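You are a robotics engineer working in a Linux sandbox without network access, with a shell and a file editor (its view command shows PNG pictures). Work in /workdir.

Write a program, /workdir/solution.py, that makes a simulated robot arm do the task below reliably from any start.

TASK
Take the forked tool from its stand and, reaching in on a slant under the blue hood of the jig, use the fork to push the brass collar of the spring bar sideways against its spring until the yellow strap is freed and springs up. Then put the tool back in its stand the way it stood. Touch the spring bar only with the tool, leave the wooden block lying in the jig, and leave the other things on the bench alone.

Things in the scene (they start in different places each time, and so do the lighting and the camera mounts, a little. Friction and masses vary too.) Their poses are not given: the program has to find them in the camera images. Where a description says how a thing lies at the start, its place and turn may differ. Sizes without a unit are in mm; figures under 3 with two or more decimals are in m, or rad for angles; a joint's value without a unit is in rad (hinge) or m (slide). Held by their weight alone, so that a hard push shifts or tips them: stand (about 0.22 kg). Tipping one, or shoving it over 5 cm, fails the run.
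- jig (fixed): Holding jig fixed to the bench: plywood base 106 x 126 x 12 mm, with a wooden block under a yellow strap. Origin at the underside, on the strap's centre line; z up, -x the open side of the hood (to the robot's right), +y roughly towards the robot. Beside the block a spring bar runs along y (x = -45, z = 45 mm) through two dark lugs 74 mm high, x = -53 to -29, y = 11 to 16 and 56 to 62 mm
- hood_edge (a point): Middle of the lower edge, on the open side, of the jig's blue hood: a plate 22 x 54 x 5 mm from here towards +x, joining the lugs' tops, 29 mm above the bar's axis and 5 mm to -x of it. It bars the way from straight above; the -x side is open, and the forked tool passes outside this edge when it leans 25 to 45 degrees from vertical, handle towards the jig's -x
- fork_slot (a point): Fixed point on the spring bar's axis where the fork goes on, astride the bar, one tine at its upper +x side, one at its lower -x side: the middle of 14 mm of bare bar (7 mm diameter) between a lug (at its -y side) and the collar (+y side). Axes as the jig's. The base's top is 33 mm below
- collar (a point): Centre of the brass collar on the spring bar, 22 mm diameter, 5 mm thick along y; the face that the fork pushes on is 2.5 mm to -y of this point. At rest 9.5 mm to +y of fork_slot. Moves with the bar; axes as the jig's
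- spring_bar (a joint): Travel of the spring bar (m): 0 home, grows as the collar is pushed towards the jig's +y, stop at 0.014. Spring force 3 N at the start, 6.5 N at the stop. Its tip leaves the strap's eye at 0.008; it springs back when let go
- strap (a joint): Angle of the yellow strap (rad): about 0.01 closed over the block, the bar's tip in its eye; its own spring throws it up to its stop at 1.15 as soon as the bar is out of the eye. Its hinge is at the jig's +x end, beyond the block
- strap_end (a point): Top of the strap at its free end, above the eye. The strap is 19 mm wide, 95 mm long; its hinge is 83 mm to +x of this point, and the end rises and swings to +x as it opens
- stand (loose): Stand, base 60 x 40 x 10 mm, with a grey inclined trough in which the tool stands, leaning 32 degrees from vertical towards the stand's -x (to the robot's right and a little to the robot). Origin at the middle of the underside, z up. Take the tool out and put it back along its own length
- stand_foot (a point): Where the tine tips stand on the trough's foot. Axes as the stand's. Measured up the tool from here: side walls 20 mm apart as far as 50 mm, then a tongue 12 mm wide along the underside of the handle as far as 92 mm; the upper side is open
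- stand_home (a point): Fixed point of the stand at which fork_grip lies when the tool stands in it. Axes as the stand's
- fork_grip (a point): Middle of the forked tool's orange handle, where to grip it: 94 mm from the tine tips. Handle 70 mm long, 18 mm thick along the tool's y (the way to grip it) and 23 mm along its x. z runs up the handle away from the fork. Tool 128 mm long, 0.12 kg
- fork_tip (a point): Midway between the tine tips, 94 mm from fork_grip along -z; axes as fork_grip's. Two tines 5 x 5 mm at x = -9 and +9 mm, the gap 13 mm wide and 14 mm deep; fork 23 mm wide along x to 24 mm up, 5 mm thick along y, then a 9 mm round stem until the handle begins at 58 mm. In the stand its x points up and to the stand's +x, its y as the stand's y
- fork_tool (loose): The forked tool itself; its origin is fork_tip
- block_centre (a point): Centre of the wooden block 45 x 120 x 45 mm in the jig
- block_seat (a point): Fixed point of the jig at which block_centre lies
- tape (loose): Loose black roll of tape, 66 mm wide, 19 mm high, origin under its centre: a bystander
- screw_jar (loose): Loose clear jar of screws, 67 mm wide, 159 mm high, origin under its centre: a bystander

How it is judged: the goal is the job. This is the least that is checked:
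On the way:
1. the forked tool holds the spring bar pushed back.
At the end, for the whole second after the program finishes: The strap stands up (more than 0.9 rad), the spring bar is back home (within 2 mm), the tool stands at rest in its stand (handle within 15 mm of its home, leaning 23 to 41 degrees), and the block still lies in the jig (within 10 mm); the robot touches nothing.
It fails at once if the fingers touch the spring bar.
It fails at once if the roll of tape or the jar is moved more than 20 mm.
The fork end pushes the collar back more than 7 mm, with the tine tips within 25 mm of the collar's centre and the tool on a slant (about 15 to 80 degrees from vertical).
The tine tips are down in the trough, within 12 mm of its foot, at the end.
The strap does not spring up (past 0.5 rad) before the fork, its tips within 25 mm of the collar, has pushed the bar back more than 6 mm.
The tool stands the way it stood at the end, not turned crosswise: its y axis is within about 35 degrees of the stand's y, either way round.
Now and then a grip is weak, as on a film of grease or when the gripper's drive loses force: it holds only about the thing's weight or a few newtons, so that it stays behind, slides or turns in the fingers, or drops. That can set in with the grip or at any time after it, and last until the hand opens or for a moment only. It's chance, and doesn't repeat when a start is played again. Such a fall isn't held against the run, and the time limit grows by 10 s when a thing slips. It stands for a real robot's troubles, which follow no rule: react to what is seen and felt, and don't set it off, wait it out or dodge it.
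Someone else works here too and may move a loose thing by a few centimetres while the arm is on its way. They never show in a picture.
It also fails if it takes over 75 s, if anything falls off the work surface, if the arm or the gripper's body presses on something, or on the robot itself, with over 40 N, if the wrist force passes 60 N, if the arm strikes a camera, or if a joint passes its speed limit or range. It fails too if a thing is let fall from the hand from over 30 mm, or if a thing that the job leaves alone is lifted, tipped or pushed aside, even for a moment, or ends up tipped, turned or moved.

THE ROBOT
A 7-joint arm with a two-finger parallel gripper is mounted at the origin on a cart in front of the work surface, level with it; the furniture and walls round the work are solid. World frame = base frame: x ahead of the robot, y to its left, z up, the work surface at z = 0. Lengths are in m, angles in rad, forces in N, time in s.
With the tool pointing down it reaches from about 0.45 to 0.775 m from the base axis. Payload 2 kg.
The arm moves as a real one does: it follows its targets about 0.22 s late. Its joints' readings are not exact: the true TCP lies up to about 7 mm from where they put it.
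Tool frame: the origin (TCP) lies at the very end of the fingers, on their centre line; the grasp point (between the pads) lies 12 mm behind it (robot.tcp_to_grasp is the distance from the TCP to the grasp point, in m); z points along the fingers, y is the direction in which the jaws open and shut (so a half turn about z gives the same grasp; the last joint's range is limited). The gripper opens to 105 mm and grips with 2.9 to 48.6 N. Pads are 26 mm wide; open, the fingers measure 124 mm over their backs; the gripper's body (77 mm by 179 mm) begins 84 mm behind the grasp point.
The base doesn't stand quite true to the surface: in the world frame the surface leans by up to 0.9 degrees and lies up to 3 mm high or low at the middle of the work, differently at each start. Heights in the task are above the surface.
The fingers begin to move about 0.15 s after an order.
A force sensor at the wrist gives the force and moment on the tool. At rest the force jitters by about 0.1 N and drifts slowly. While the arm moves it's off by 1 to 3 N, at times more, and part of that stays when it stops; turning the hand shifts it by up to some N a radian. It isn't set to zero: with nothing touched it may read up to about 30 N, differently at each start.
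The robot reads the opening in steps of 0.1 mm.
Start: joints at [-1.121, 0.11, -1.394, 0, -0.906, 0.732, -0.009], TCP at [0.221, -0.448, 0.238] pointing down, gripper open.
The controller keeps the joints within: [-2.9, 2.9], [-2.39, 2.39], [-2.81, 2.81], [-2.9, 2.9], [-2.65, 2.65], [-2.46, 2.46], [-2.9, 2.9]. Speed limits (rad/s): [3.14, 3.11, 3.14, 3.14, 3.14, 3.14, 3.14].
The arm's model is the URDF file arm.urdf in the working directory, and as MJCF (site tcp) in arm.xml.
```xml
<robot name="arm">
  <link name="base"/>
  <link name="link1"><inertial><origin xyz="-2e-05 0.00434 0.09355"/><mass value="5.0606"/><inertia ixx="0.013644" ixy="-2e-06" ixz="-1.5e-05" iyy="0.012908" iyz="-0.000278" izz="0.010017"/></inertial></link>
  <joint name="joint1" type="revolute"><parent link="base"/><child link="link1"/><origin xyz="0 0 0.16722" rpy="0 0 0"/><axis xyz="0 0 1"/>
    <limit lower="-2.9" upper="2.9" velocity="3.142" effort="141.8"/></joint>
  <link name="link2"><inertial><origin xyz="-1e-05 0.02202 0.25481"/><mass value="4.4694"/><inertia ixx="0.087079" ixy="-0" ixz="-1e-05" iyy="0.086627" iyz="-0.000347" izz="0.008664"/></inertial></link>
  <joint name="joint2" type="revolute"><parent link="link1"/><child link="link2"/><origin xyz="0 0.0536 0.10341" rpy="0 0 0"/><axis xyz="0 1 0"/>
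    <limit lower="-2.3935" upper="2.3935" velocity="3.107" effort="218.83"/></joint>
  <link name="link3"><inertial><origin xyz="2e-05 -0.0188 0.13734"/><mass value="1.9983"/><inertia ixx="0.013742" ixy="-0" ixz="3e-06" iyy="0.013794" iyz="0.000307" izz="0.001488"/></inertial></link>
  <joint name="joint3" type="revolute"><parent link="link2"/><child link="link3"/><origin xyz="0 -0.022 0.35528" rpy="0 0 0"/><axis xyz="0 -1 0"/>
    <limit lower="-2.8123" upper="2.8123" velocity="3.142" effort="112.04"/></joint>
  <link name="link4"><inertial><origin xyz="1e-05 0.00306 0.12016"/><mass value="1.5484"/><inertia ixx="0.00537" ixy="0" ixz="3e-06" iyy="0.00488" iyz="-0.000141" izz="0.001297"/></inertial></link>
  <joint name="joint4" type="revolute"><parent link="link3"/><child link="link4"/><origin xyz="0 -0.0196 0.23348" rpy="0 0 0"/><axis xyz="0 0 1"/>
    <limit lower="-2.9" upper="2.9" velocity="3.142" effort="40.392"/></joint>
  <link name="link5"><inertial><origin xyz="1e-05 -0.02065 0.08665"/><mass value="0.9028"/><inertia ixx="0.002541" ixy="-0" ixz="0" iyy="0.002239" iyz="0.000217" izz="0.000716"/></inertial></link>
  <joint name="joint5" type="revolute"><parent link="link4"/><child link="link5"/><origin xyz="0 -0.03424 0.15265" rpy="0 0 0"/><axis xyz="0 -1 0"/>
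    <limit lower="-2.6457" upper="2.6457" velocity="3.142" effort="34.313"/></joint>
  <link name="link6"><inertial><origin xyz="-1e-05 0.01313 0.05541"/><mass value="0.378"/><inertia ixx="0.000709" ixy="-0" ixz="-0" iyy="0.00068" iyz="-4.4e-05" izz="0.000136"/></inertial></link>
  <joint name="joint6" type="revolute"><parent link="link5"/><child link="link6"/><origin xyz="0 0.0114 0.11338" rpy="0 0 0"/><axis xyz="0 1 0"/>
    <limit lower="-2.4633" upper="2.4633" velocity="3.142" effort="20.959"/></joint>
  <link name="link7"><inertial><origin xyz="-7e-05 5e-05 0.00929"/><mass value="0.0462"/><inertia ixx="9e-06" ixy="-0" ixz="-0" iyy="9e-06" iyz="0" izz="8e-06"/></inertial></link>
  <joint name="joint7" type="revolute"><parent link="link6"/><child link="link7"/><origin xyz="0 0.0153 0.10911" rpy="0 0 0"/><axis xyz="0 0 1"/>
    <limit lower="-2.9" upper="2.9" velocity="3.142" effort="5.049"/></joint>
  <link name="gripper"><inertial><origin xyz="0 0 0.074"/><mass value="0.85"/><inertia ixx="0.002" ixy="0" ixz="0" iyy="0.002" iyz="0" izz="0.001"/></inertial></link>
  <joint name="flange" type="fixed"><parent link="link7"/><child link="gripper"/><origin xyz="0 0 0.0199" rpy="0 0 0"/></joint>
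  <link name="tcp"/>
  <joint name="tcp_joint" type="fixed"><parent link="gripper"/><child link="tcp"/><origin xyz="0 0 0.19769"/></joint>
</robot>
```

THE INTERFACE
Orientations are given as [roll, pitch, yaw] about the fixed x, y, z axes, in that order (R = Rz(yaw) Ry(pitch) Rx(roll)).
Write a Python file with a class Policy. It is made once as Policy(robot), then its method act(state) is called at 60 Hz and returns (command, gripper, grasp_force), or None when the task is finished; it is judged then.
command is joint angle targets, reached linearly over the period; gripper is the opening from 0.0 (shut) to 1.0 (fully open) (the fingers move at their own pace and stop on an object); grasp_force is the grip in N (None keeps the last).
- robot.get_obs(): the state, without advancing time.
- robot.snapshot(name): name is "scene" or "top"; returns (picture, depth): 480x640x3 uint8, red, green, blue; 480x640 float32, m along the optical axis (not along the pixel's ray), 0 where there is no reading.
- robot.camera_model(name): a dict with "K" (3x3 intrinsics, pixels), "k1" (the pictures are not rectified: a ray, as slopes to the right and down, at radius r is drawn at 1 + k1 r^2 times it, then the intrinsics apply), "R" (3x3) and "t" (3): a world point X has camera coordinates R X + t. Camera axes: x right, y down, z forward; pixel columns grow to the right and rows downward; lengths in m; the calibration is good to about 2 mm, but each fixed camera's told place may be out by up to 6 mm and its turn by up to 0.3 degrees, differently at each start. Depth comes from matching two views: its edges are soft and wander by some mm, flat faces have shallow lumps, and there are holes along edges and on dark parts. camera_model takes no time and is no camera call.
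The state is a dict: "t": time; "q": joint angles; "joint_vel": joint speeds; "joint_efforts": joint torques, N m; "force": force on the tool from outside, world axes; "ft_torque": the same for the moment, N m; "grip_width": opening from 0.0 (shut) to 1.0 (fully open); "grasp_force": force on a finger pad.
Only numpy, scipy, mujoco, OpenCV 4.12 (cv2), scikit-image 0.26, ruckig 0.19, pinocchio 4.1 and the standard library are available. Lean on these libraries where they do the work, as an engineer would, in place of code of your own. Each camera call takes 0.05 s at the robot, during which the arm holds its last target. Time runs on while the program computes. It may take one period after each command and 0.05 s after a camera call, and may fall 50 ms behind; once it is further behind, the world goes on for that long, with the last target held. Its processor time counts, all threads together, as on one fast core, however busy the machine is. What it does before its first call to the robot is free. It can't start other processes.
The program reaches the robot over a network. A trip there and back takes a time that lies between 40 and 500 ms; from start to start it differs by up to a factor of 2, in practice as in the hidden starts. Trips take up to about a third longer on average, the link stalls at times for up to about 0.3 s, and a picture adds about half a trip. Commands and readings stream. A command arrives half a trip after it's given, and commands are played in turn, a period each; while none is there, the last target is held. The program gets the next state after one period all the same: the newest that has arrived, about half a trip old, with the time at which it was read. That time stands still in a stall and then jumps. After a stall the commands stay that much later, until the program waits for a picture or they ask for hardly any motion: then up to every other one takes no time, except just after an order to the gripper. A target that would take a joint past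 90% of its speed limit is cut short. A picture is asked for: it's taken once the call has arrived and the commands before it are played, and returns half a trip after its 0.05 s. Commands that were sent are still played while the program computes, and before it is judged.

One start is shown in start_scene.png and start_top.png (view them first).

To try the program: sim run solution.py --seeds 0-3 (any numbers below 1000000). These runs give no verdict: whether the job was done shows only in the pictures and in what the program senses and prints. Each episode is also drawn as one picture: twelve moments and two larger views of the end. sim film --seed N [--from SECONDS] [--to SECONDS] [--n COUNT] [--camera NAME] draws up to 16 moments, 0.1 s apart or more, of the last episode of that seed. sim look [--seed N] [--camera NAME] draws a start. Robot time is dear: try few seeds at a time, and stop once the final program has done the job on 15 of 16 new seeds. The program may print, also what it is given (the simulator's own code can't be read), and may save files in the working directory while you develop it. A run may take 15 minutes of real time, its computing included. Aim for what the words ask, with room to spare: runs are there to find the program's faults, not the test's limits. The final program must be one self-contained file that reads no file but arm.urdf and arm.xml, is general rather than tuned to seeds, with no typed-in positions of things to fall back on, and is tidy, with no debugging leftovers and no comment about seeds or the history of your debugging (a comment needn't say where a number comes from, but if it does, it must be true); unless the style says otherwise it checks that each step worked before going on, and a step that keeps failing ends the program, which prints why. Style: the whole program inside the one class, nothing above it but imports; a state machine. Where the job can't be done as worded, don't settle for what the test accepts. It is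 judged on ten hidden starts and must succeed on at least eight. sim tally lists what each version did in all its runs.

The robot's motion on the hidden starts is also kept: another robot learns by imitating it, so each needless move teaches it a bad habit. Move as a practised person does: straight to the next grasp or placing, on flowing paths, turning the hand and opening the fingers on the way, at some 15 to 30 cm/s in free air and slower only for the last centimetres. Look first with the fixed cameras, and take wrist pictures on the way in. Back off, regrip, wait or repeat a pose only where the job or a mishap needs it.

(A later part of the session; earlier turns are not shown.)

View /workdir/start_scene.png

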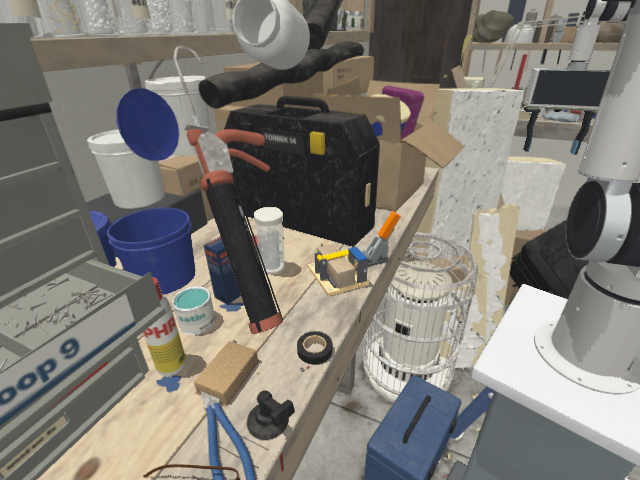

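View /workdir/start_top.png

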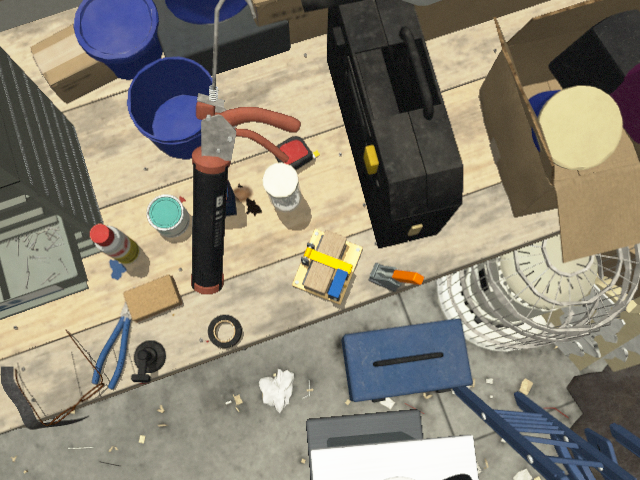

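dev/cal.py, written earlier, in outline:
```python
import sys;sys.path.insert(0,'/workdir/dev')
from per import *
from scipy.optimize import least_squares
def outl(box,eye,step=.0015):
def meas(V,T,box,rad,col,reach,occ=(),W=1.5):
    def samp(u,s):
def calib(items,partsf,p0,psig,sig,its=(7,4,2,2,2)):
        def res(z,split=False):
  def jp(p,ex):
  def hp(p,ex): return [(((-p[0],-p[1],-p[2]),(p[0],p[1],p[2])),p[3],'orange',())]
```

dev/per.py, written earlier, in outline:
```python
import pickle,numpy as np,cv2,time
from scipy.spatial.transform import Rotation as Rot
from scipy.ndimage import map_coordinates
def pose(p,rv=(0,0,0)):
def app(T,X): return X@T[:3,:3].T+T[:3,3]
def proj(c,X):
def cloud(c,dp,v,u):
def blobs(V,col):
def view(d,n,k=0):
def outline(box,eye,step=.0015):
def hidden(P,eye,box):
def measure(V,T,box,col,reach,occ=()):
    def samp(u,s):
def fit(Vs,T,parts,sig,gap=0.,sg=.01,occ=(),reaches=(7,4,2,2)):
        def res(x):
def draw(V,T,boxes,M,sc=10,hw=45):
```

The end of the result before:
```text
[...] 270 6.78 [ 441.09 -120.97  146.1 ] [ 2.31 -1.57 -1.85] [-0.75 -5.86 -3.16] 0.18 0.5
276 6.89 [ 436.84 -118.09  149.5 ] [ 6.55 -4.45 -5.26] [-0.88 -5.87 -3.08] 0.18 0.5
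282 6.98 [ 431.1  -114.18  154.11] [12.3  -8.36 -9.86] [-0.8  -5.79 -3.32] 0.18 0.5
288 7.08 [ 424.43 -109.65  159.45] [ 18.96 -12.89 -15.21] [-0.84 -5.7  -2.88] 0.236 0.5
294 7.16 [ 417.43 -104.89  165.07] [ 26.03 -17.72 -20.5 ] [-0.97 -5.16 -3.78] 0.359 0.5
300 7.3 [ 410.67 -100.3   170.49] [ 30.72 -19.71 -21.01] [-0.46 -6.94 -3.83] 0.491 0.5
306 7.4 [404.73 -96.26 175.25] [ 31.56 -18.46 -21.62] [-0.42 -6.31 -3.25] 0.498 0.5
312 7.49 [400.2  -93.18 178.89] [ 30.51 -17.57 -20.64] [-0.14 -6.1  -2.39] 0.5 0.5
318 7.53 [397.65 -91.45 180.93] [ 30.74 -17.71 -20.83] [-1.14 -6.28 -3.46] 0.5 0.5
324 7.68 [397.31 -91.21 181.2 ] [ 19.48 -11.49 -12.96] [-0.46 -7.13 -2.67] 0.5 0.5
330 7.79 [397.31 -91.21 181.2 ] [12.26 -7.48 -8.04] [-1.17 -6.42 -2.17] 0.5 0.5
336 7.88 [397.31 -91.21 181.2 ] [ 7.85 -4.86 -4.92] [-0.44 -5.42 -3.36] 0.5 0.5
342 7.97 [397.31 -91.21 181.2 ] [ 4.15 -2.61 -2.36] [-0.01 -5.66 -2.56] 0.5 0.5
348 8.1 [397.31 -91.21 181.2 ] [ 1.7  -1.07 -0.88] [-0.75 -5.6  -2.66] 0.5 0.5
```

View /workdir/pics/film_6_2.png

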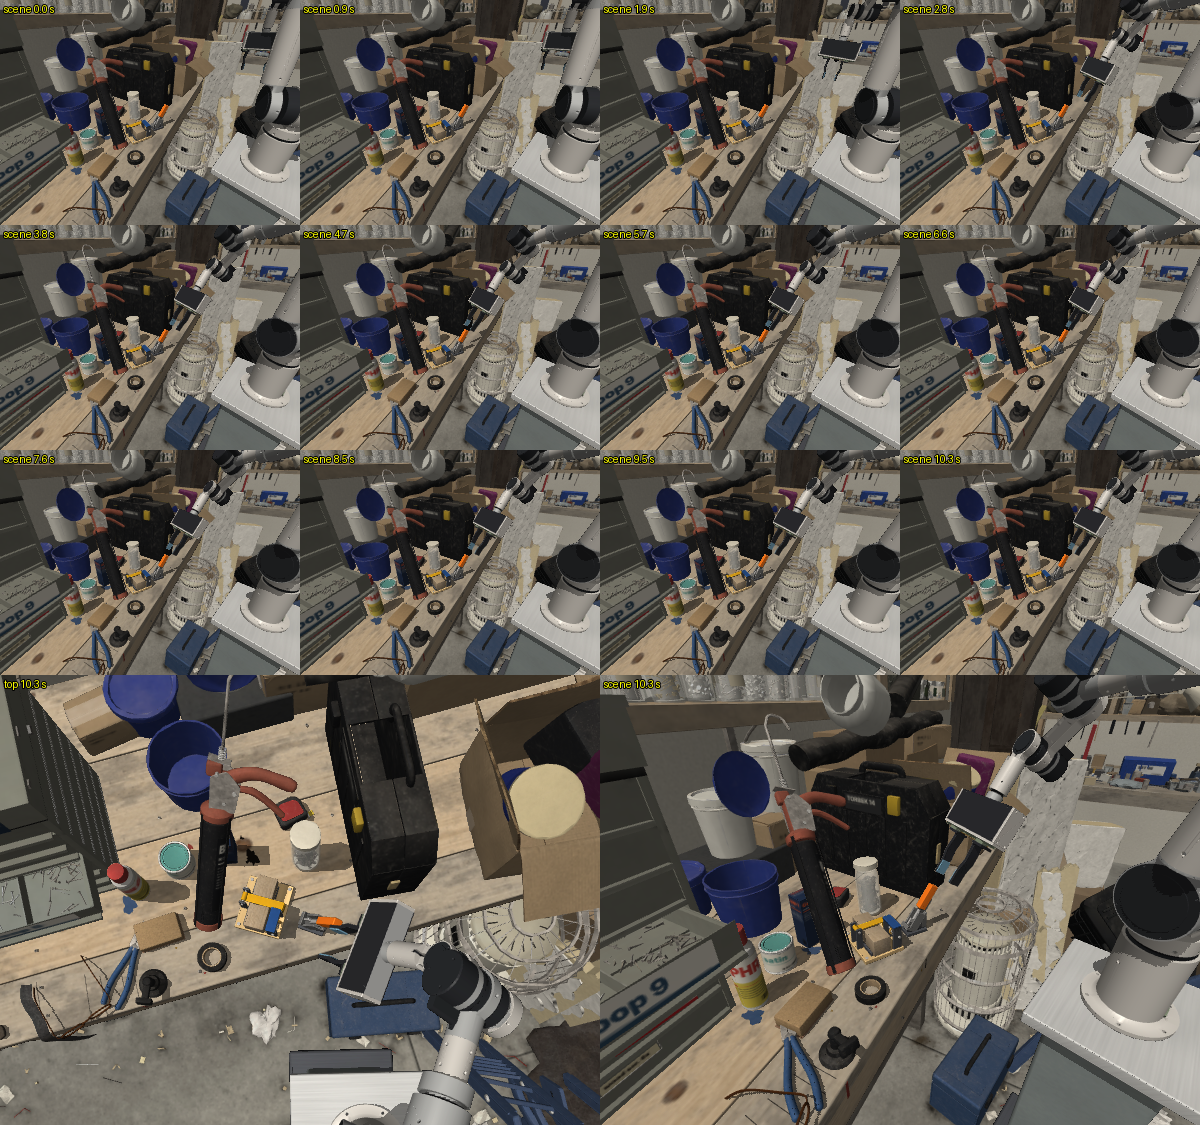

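```bash
cd /workdir; cat > dev/cal2.py <<'E'
import sys;sys.path.insert(0,'/workdir/dev')
from cal import *
np.set_printoptions(precision=2,suppress=True,linewidth=170)
G=[pickle.load(open(f'data/g{s}.pkl','rb')) for s in range(4)];E=[pickle.load(open(f'data/e{s}.pkl','rb'))[0] for s in range(2)]
def gp(p,w):
      return [(((p[0]-p[8],p[1],p[3]),(p[0],p[2],p[4])),0,'dark',()),(((-p[5],w/2,p[6]),(p[5],w/2+p[7],0)),0,'pad',()),(((p[5],-w/2-p[7],p[6]),(p[5],-w/2,0)),0,'pad',(((-20,-w/2-.5,-50),(20,-w/2+30,10)),))]
it=[([view(d,'top'),view(d,'scene')],d['T'],d['obs']['grip_width']*105) for e in E for d in (e[1],e[3])]
for sr in(.01,.0005):
  p,X,T,M=calib(it,gp,[23,-83.5,83.5,-195,-119,12.5,-33,3,2],[5,5,5,10,10,1,5,2,3],[.02]*3+[sr]*3,(7,5,3,2,2,2));print(X*1e3)
rows=[]
for d in G:
    Vs=[view(d,'top'),view(d,'scene')];J,H=rough(Vs[0]);H,*_=fit(Vs,H,[(HANDLE,'orange')],[.02]*3+[.2]*3);J,*_=fit(Vs,J,[(HOOD,'blue'),(STRAP,'yellow')],[.02]*3+[.01,.01,.2],occ=[HOOD])
    im=np.zeros((700,800,3),np.uint8);f=lambda X:np.c_[(.25-X[:,1])*2000,(.68-X[:,0])*2000].astype(int)
    for V,c in zip(Vs,((0,255,0),(255,100,0))):
        X=cloud(V,V['dp'],*np.mgrid[:480,:640].reshape(2,-1));X=X[(X[:,2]>.04)&(X[:,2]<.26)];u=f(X);k=(u>=0).all(1)&(u<[800,700]).all(1);im[u[k,1],u[k,0]]=c
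    yaw=np.arctan2(-H[1,2],-H[0,2]);H[:3,:3]=Rot.from_euler('xyz',[0,-np.radians(32),yaw]).as_matrix()
    K=J@pose([-.045,.023,.045],[0,-np.radians(42),0])@pose([0,0,.085])
    for T,c in((H,(0,0,255)),(K,(0,255,255))):
        C=np.array([[x,y,z] for x in(-52,25) for y in(-90,90) for z in(107,186)])*1e-3;u=f(app(T,C))
        for i in range(8):
            for j in(1,2,4):
                if not i&j: cv2.line(im,tuple(u[i].tolist()),tuple(u[i|j].tolist()),c)
    rows.append(im)
cv2.imwrite('pics/a.png',np.vstack([np.hstack(rows[:2]),np.hstack(rows[2:])]))
E
python3 dev/cal2.py
```

View /workdir/pics/a.png

```text
p [  22.55  -83.98   83.47 -195.94 -119.4    12.15  -32.2     3.44    0.62] med 0.16339839865527858
[[  4.31 -11.08   2.55  10.65  17.26  10.38   4.41]
 [  4.3  -10.58   3.49  10.54  17.43   9.3    4.17]
 [ -3.05  -0.46   5.08   7.45  20.53   1.69  -4.64]
 [ -3.08  -1.01   5.36   8.33  19.54   1.18  -5.01]]
p [  20.03  -81.78   84.56 -196.49 -120.21   12.31  -32.52    3.47    2.23] med 0.18900547660766404
[[  4.06 -11.21   3.09   0.13   0.03  -0.     3.26]
 [  4.04 -10.81   3.97   0.15   0.05  -0.04   2.94]
 [ -3.14  -0.54   5.45   0.14   0.07  -0.    -4.86]
 [ -3.02  -1.08   5.67   0.21   0.04  -0.01  -5.31]]
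```

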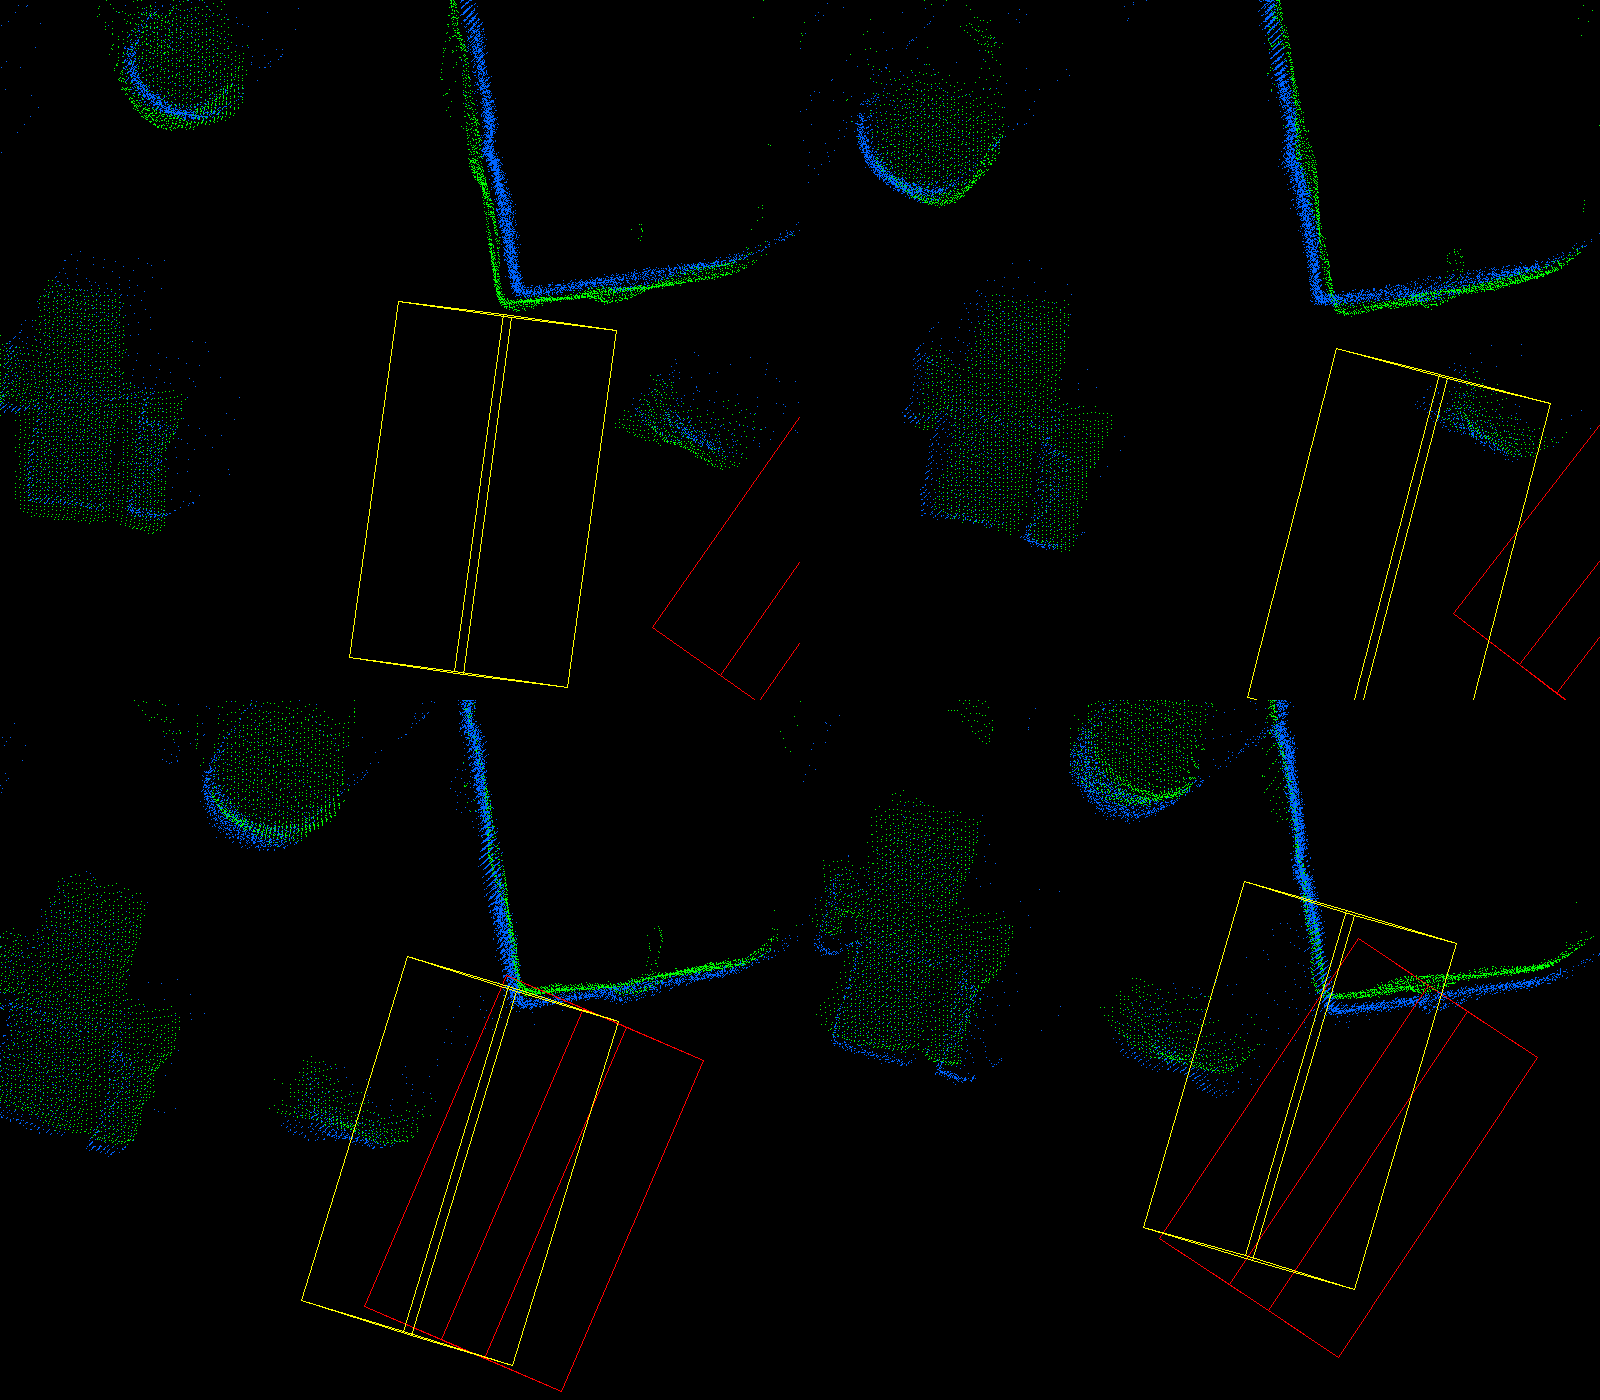

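```bash
cd /workdir; mkdir -p data/look; time (for s in $(seq 4 27); do f=$(sim look --seed $s --camera top | awk '{print $2}'); mv $f data/look/$s.png; done); python3 -c "
import cv2,numpy as np
I=[cv2.imread(f'data/look/{s}.png')[150:350,210:490] for s in range(4,28)]
for s,i in enumerate(I): cv2.putText(i,str(s+4),(3,20),0,.7,(0,0,255),2)
cv2.imwrite('pics/a.png',cv2.resize(np.vstack([np.hstack(I[i:i+4]) for i in range(0,24,4)]),None,fx=1.5,fy=1.5))"
```

View /workdir/pics/a.png

```text

real	4m11.666s
user	0m1.301s
sys	0m0.745s
```

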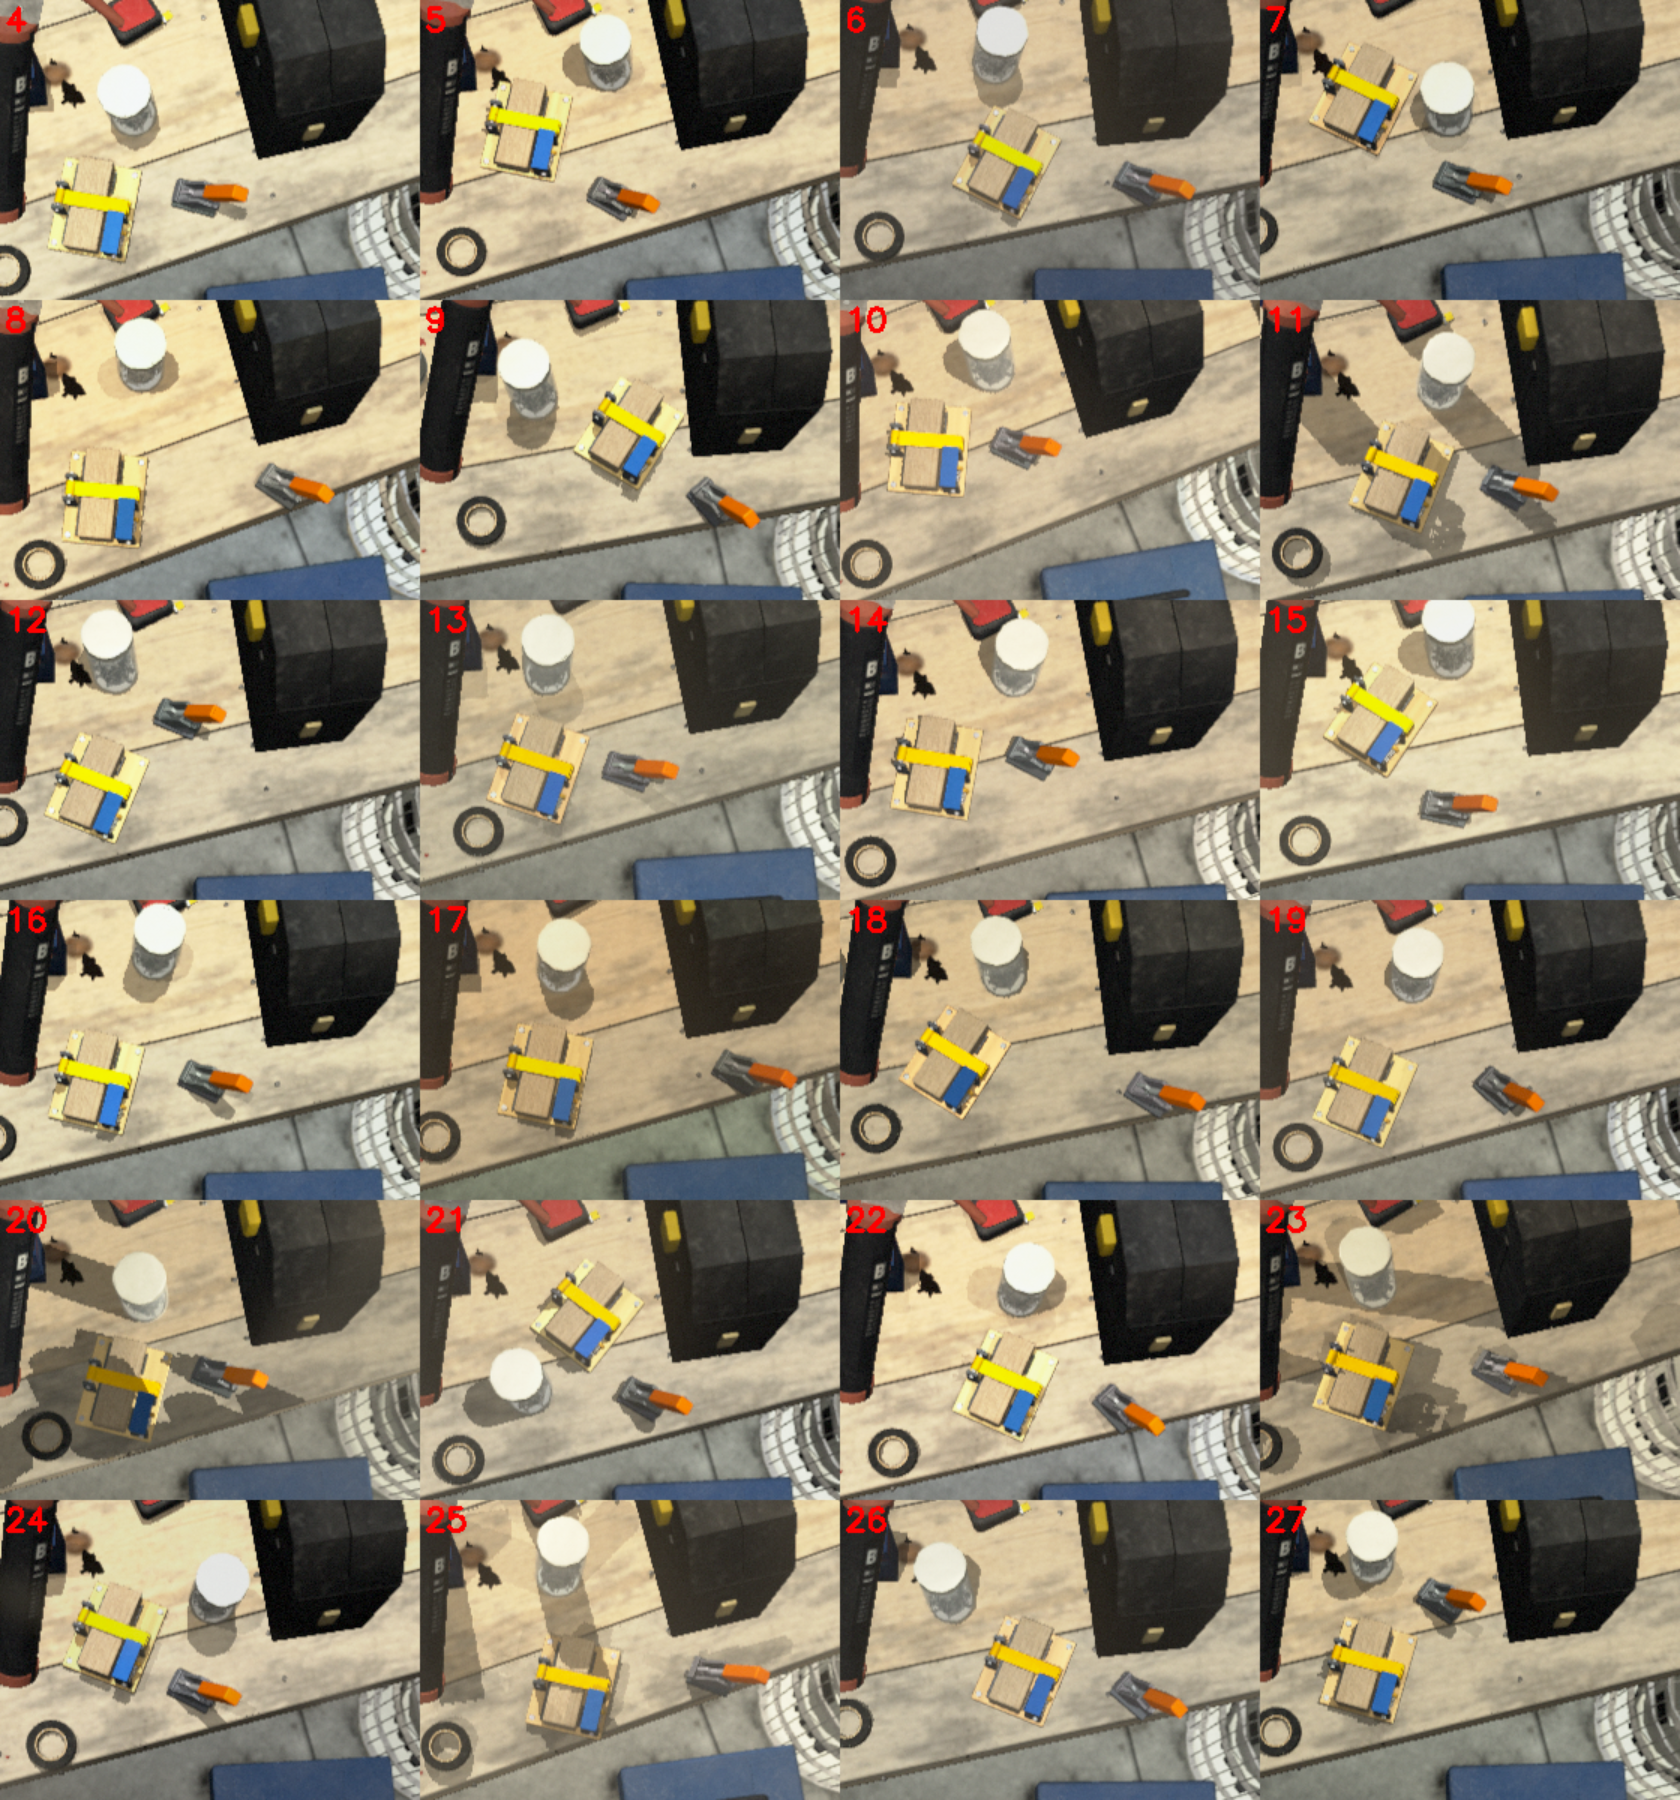

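```bash
cd /workdir; cat > dev/dist.py <<'E'
import sys;sys.path.insert(0,'/workdir/dev')
from per import *
np.set_printoptions(precision=0,suppress=True,linewidth=200)
d=pickle.load(open('data/g1.pkl','rb'));V=view(d,'top');S=view(d,'scene')
sift=cv2.SIFT_create(4000);k0,d0=sift.detectAndCompute(V['im'],None);out={}
for s in range(4,28):
    im=cv2.imread(f'data/look/{s}.png')[...,::-1].copy();k1,d1=sift.detectAndCompute(im,None)
    m=[a for a,b in cv2.BFMatcher().knnMatch(d0,d1,k=2) if a.distance<.75*b.distance]
    p0=np.array([k0[a.queryIdx].pt for a in m]).round().astype(int);p1=np.array([k1[a.trainIdx].pt for a in m]);ok=V['dp'][p0[:,1],p0[:,0]]>0
    X=cloud(V,V['dp'],p0[:,1],p0[:,0]);_,rv,t,inl=cv2.solvePnPRansac(X,p1[ok],V['K'],np.array([V['k1'],0,0,0]),reprojectionError=2)
    C=dict(V,R=cv2.Rodrigues(rv)[0],t=t[:,0]);C['eye']=-C['R'].T@C['t'];hsv=cv2.cvtColor(im,cv2.COLOR_RGB2HSV)
    def at(col,z,near=None):
        k,l,st,c=cv2.connectedComponentsWithStats(cv2.inRange(hsv,*COL[col]));o=[]
        for i in range(1,k):
            if st[i,4]>100 and 230<c[i,0]<480 and 185<c[i,1]<320:
                v,u=np.nonzero(l==i);P=cloud(C,np.ones((480,640)),v,u)-C['eye'];o.append(C['eye']+P*((z-C['eye'][2])/P[:,2:]))
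        return max(o,key=len)
    Y=at('yellow',.06);b=at('blue',.072).mean(0);ax=np.linalg.eigh(np.cov(Y[:,:2].T))[1][:,1];ax*=np.sign(ax[1])
    J=pose([0,0,0],[0,0,np.arctan2(ax[1],ax[0])]);J[:3,3]=b-J[:3,:3]@[-.039,.0365,.077]
    O=at('orange',.091);ax=np.linalg.eigh(np.cov(O[:,:2].T))[1][:,1];ax*=np.sign(ax[1]);c=O.mean(0)
    r=(c-C['eye'])[:2]/(C['eye'][2]-.09)*1.6
    lam=-r@ax+np.sqrt((r@ax)**2-r@r+1);a2=lam*ax+r;yaw=np.arctan2(a2[1],a2[0])
    H=pose(c,[0,0,yaw])@pose([0,0,0],[0,-np.radians(32),0]);out[s]=(J,H)
    print(s,len(inl),J[:3,3]*1e3,round(np.degrees(np.arctan2(J[1,0],J[0,0]))),c*1e3,round(np.degrees(yaw)))
pickle.dump(out,open('data/dist.pkl','wb'))
E
python3 dev/dist.py; cat > dev/feas.py <<'E'
import sys;sys.path.insert(0,'/workdir/dev')
from per import *
np.set_printoptions(precision=0,suppress=True,linewidth=200)
d=pickle.load(open('data/g1.pkl','rb'));X=np.vstack([cloud(V,V['dp'],*np.mgrid[:480:2,:640:2].reshape(2,-1)) for V in(view(d,'top'),view(d,'scene'))])
X=X[(X[:,2]>.17)&(X[:,0]>.4)&(X[:,0]<.75)&(abs(X[:,1])<.45)|((X[:,2]>.03)&(X[:,0]>.52)&(X[:,0]<.7)&(X[:,1]<.02)&(X[:,1]>-.2))]
def cl(T,fl):
    P=app(np.linalg.inv(T),X);c=np.array([-.0135*fl,0,.1465]);q=abs(P-c)-[.0385,.09,.0395];return (np.linalg.norm(np.maximum(q,0),axis=1)+np.minimum(q.max(1),0)).min()*1e3
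D=np.arange(-90,46,15);print('   ',D)
for s,(J,H) in pickle.load(open('data/dist.pkl','rb')).items():
    K=J@pose([-.045,.023,.045],[0,-np.radians(42),0])@pose([0,0,.085]);o=[]
    for T,up in((H,.055),(K,.035)):
        o.append(np.array([min(cl(T@pose([0,0,u],[0,-np.radians(dl),0]),1) for u in(0,up)) for dl in D]))
    print('%2d'%s,' '.join('%4d'%v for v in o[0]),' |',' '.join('%4d'%v for v in o[1]),' best',D[np.minimum(*o).argmax()],int(np.minimum(*o).max()))
E
python3 dev/feas.py
```

```text
4 411 [482. 214.  -5.] 77 [476.  37.  91.] 67
5 414 [570. 203.  -5.] 77 [449.  50.  91.] 54
6 324 [507. 112.  -5.] 66 [ 468. -107.   91.] 57
7 392 [596. 182.  -5.] 64 [460.  17.  91.] 61
8 383 [480. 205.  -5.] 80 [450. -70.  91.] 45
9 332 [564.  78.  -5.] 63 [446. -72.  91.] 41
10 446 [545. 206.  -5.] 79 [512.  52.  91.] 53
11 316 [519. 159.  -5.] 70 [485. -18.  91.] 55
12 419 [483. 207.  -5.] 69 [567.  58.  91.] 62
13 474 [493. 195.  -5.] 71 [471.  35.  91.] 66
14 394 [526. 217.  -5.] 81 [522.  51.  91.] 57
15 318 [577. 191.  -5.] 60 [450.  56.  91.] 75
16 387 [480. 223.  -5.] 78 [468.  38.  91.] 62
17 409 [487. 180.  -5.] 78 [ 466. -114.   91.] 53
18 438 [515. 200.  -5.] 61 [ 462. -106.   91.] 56
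19 432 [483. 200.  -5.] 67 [456. -15.  91.] 43
20 197 [480. 166.  -5.] 75 [476.   2.  91.] 60
21 407 [605. 105.  -5.] 53 [464.  -6.  91.] 55
22 434 [504. 124.  -5.] 68 [447. -61.  91.] 41
23 225 [497. 190.  -5.] 68 [466. -27.  91.] 49
24 355 [542. 204.  -5.] 69 [449.  61.  91.] 58
25 288 [477. 132.  -5.] 73 [459. -97.  91.] 59
26 410 [512.  89.  -5.] 71 [459. -98.  91.] 46
27 425 [492. 183.  -5.] 76 [572.  49.  91.] 51
    [-90 -75 -60 -45 -30 -15   0  15  30  45]
 4   33   11   -7  -21  -23  -16  -10   -2    5   15  |   36   78   69   43   30   29   27   27   27   27  best -90 33
 5   31   13    9    7    7   12   27   40   51   64  |   18   20   20   13  -15  -36  -38  -38  -36  -35  best -90 18
 6  -36  -37  -37  -25    0   30   53   36   25   25  |   18    3    1    1    2   12   24   36   46   55  best 15 36
 7    7   -7  -16  -17  -14   -3    9   24   39   49  |   -3   -2   18   -1  -21  -37  -36  -29  -29  -23  best -90 -3
 8  -37  -37  -33  -15   13   38   65   90  103  103  |   41   83   61   34   18   17   15   15   15   16  best -15 17
 9  -36  -36  -31  -12   21   49   76  101  116  116  |  -12  -25  -37  -36  -30  -19   -9    0   10   19  best 45 19
10   21    2   -9  -24  -31  -31  -20   -8    0    9  |   19   44   44   24   -8  -34  -36  -37  -34  -31  best -90 19
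11  -23  -33  -38  -36  -25  -12    2   19   36   51  |   62   36   10    0    0    0    0   10   12   17  best 45 17
12  -14    0  -16  -32  -38  -36  -36  -37  -37  -37  |   47   89   68   54   52   52   52   52   52   53  best -75 0
13   28    6   -9  -18  -19  -12   -5    3   12   24  |   53   76   52   35   33   33   33   32   33   35  best -90 28
14   15    3  -10  -25  -37  -37  -28  -19  -12   -3  |   11   45   63   37   -2  -23  -28  -31  -31  -28  best -90 11
15   68   43   15    2    2    1    1    5   10   15  |   10   12   34   13   -9  -11   -9   -8   -8   -6  best -60 15
16   27    5  -10  -13  -15   -7    0   11   21   34  |   31   73   78   51   31   29   27   27   27   27  best 45 27
17  -36  -37  -36  -19   12   40   60   39   37   37  |   61   64   36   15   14   12   12   12   13   17  best 45 17
18  -38  -37  -37  -22    4   34   59   41   34   34  |   46   72   58   46   45   45   45   47   48   50  best 0 45
19  -30  -36  -36  -23    1   23   46   68   87  102  |   56   84   65   56   55   55   56   56   56   58  best 45 58
20   -3  -19  -32  -36  -28  -11    0   14   26   38  |   76   51   30   25   24   24   24   25   32   36  best 45 36
21  -15  -25  -30  -31  -15    1   18   35   52   64  |    0  -11  -27  -37  -36  -29  -15   -8   -1    5  best 45 5
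22  -36  -36  -30  -12   18   44   71   96  116  124  |   30    9    5    5    5   13   19   30   37   46  best 45 46
23  -32  -36  -37  -31   -9    7   28   50   67   83  |   58   71   49   38   37   37   37   37   38   42  best 45 42
24   46   25   15   13   13   14   19   34   45   55  |   29   48   50   25   -3   -4   -4   -4   -4   -4  best -90 29
25  -36  -36  -35  -20   -1   24   51   46   29   29  |   43   26   23   23   23   26   31   39   43   51  best 15 39
26  -37  -37  -36  -16   15   44   72   71   71   71  |    0  -16  -18  -18  -10    0   10   20   29   37  best 45 37
27   -3   -7  -31  -34  -38  -37  -37  -38  -30  -25  |   59   65   38   16   14   13   12   12   13   17  best -90 -3
```

```bash
cd /workdir; cat > dev/ov.py <<'E'
import sys;sys.path.insert(0,'/workdir/dev')
from cal import *
np.set_printoptions(precision=2,suppress=True,linewidth=170)
E=[pickle.load(open(f'data/e{s}.pkl','rb'))[0] for s in range(2)]
d=E[1][3];w=d['obs']['grip_width']*105/2;T=d['T']@pose([-.00308,-.001,.00536],[.008,.0195,.001])
Vs=[view(d,'top'),view(d,'scene')];c=T[:3,3];e=np.cross(Vs[0]['eye']-c,Vs[1]['eye']-c);e/=np.linalg.norm(e)
B=[((-50,-89.5,-196),(23,89.5,-113)),((-12,w+3,-35),(12,w+10,0)),((-12,-w-10,-35),(12,-w-3,0)),((-12,w+6,-98),(12,w+19,-45)),((-12,-w-19,-98),(12,-w-6,-45))]
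def dr(V,T,B,X,hw,sc):
    return draw(V,T,B,[0,proj(V,app(T,np.array([X])))],sc,hw)
a=np.hstack([dr(V,pose(k*-.005*e)@T,B,[0,0,-.11],75,7) for V,k in zip(Vs,(.5,-.5))])
cv2.imwrite('pics/a.png',a)
rows=[]
for s in (1,2,3):
  d=pickle.load(open(f'data/g{s}.pkl','rb'));Vs=[view(d,'top'),view(d,'scene')];J,H=rough(Vs[0])
  H,g,r,M,sd,e=fit(Vs,H,[(((-10.8,-8.1,-34.5),(10.8,8.1,34.5)),'orange')],[.02]*3+[.2]*3)
  yaw=np.arctan2(-H[1,2],-H[0,2]);H[:3,:3]=Rot.from_euler('xyz',[0,-np.radians(32),yaw]).as_matrix();F=H@pose([0,0,-.093]);S=F@pose([0,0,0],[0,np.radians(32),0])
  r=[]
  for V,k in zip(Vs,(.5,-.5)):
    X=[[0,0,.035]];Tv=pose(k*g*e)@F
    a=dr(V,Tv,[],X[0],28,11)
    b=dr(V,Tv,[((-16,-14,-4),(12,14,50)),((-16,-6,50),(-12,6,92))],X[0],28,11)
    c=draw(V,pose(k*g*e)@S,[((-48,-20,-22),(12,20,-12))],[0,proj(V,app(Tv,np.array(X)))],11,28)
    r+=[np.where((b==[0,255,0]).all(2,keepdims=True),np.uint8([255,0,0]),c)]
  rows.append(np.vstack(r))
cv2.imwrite('pics/b.png',np.hstack(rows))
E
python3 dev/ov.py
```

View /workdir/pics/a.png

View /workdir/pics/b.png

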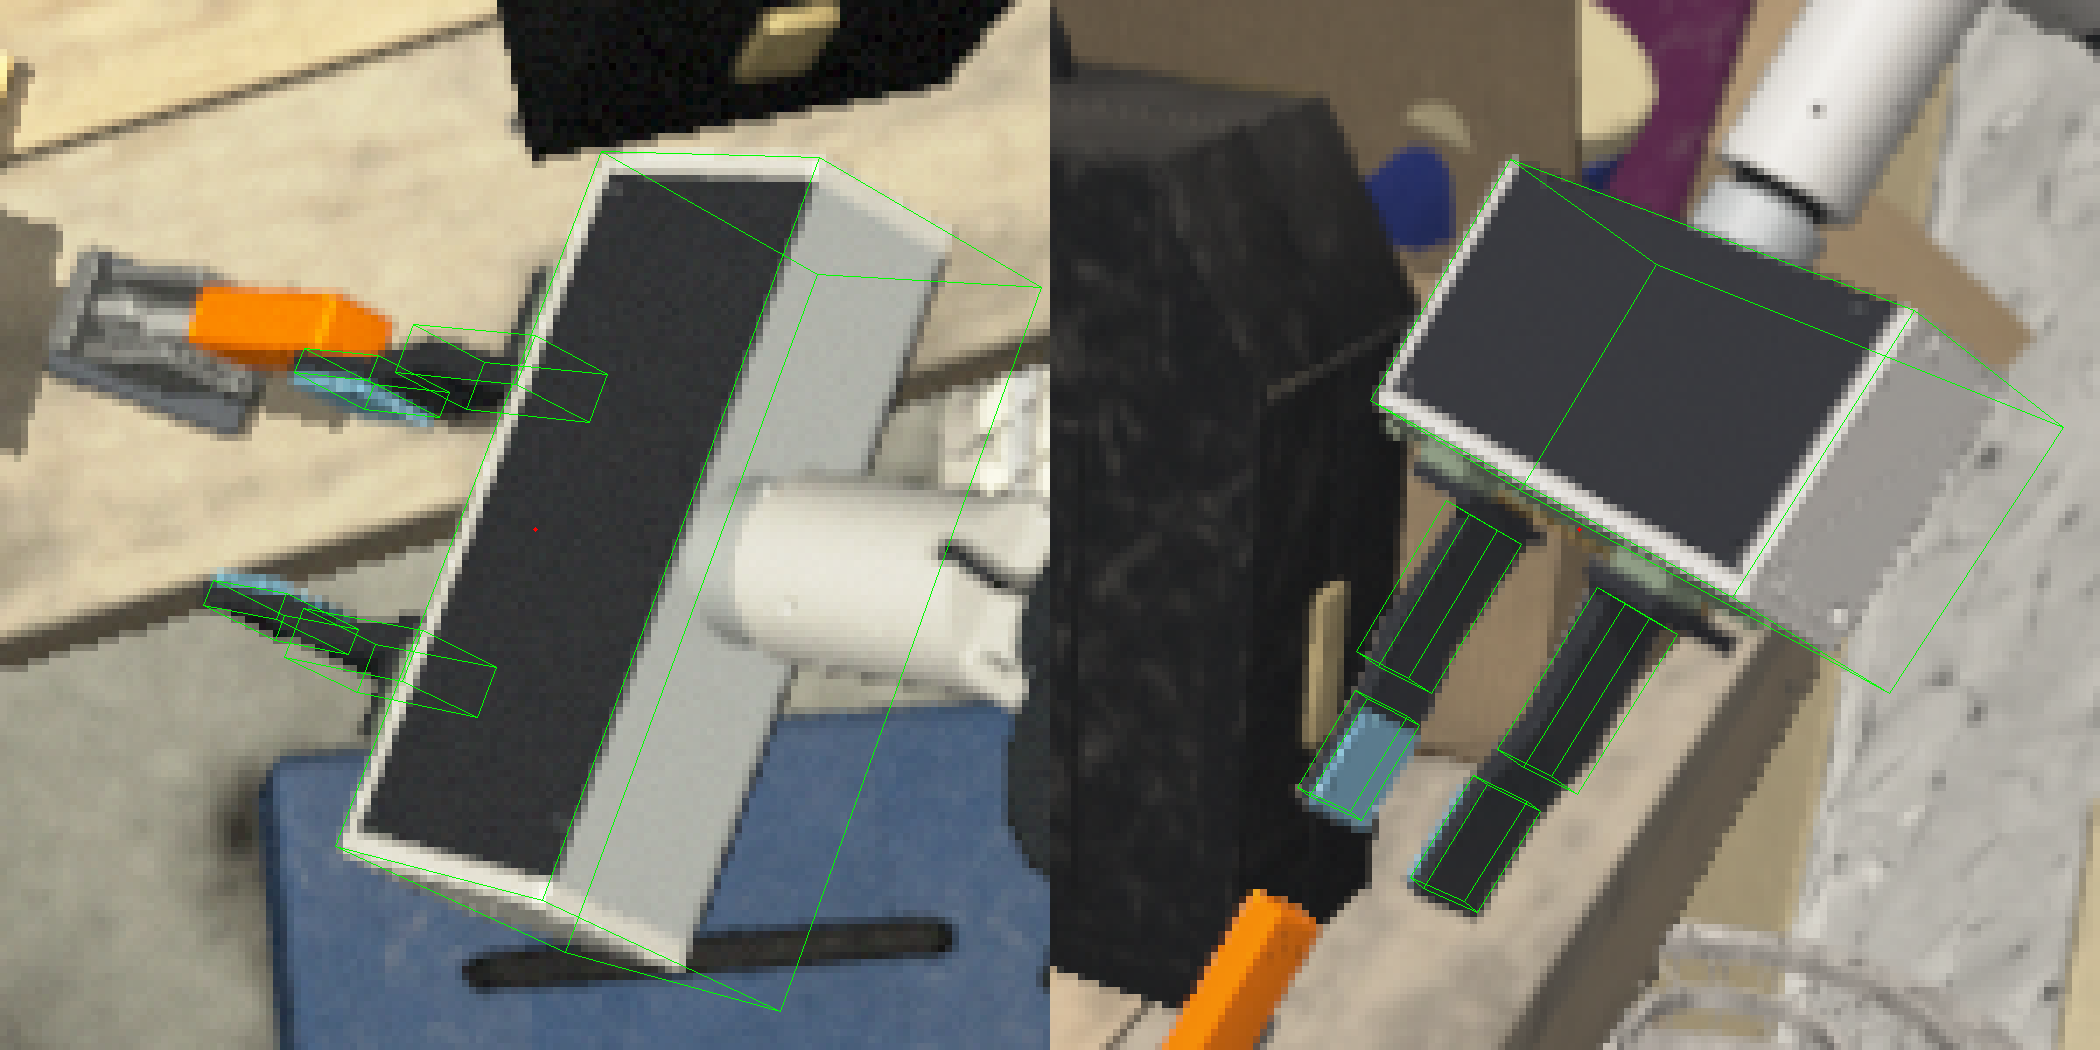

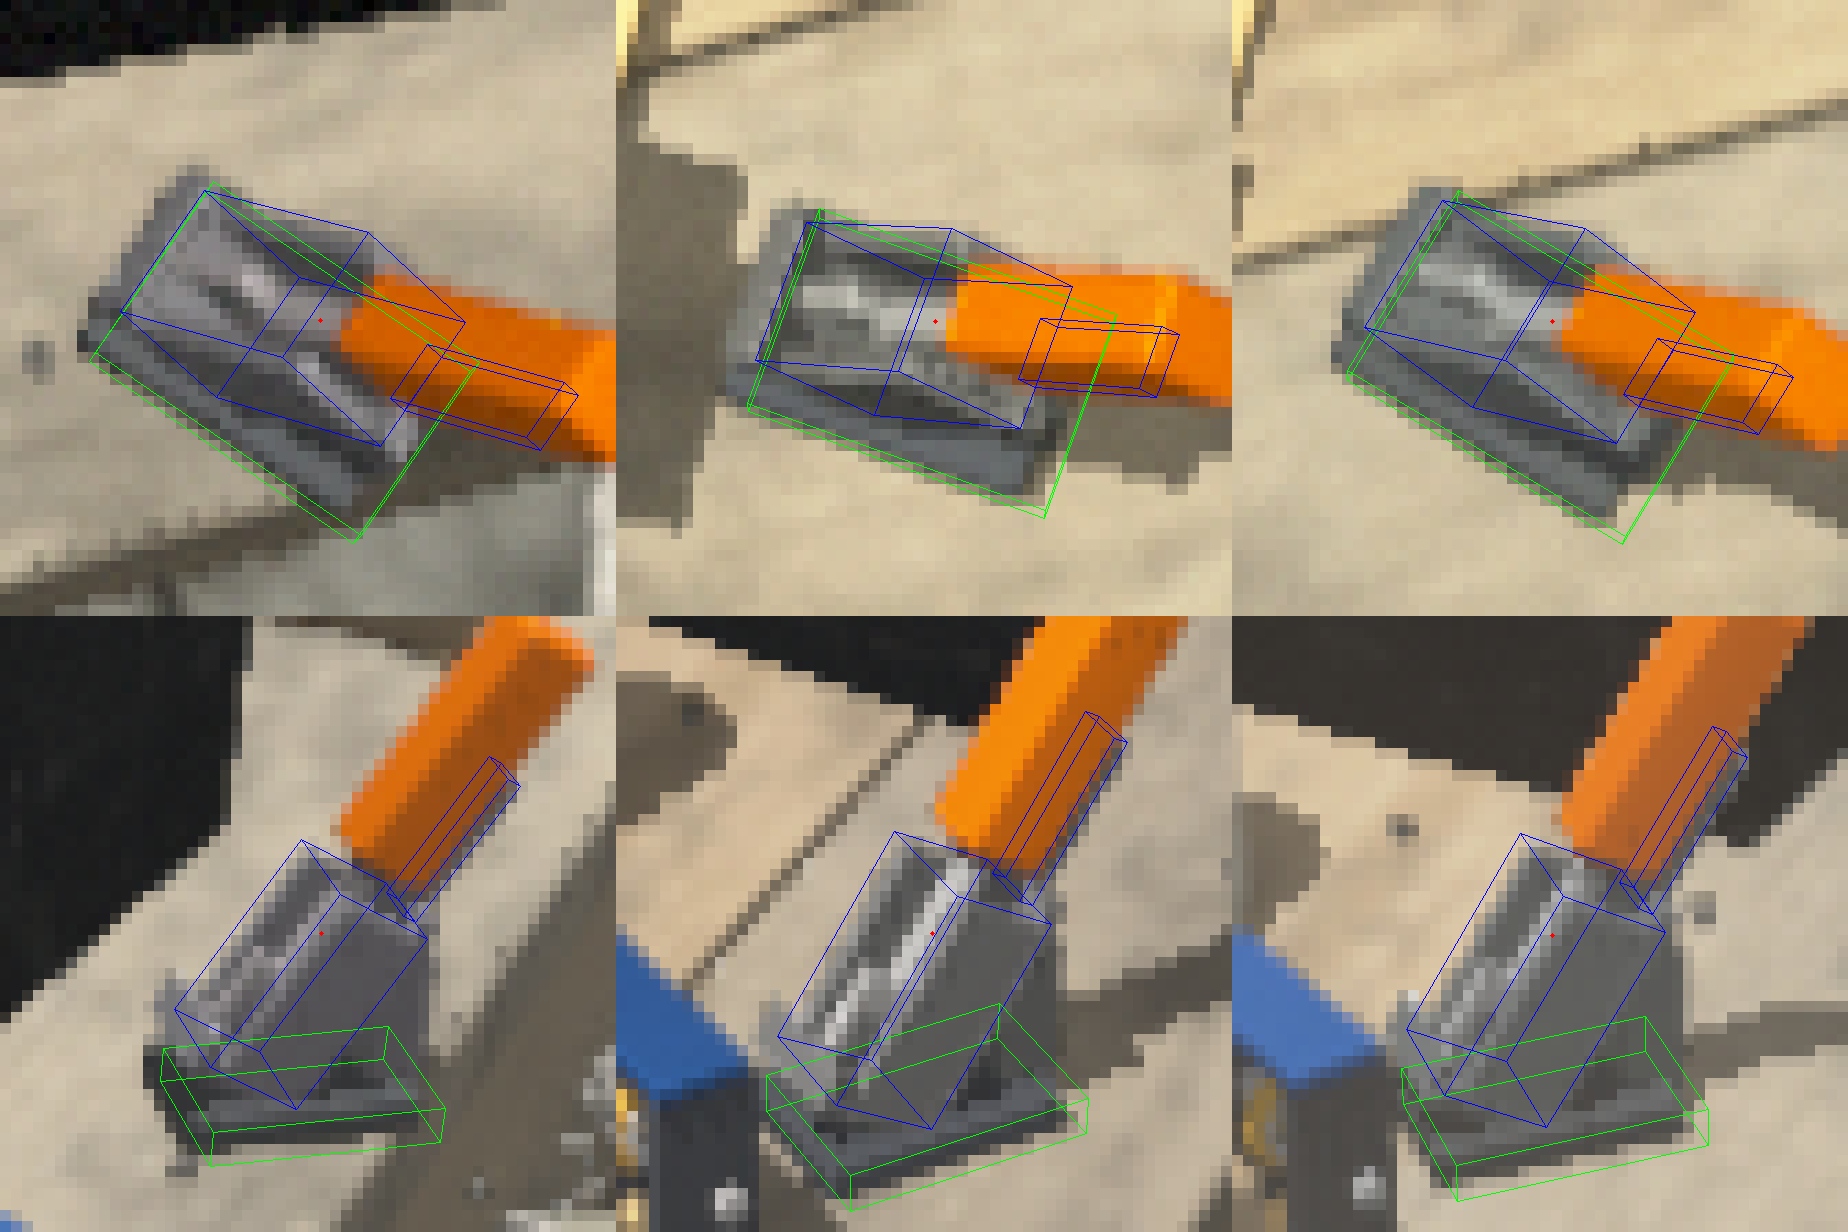

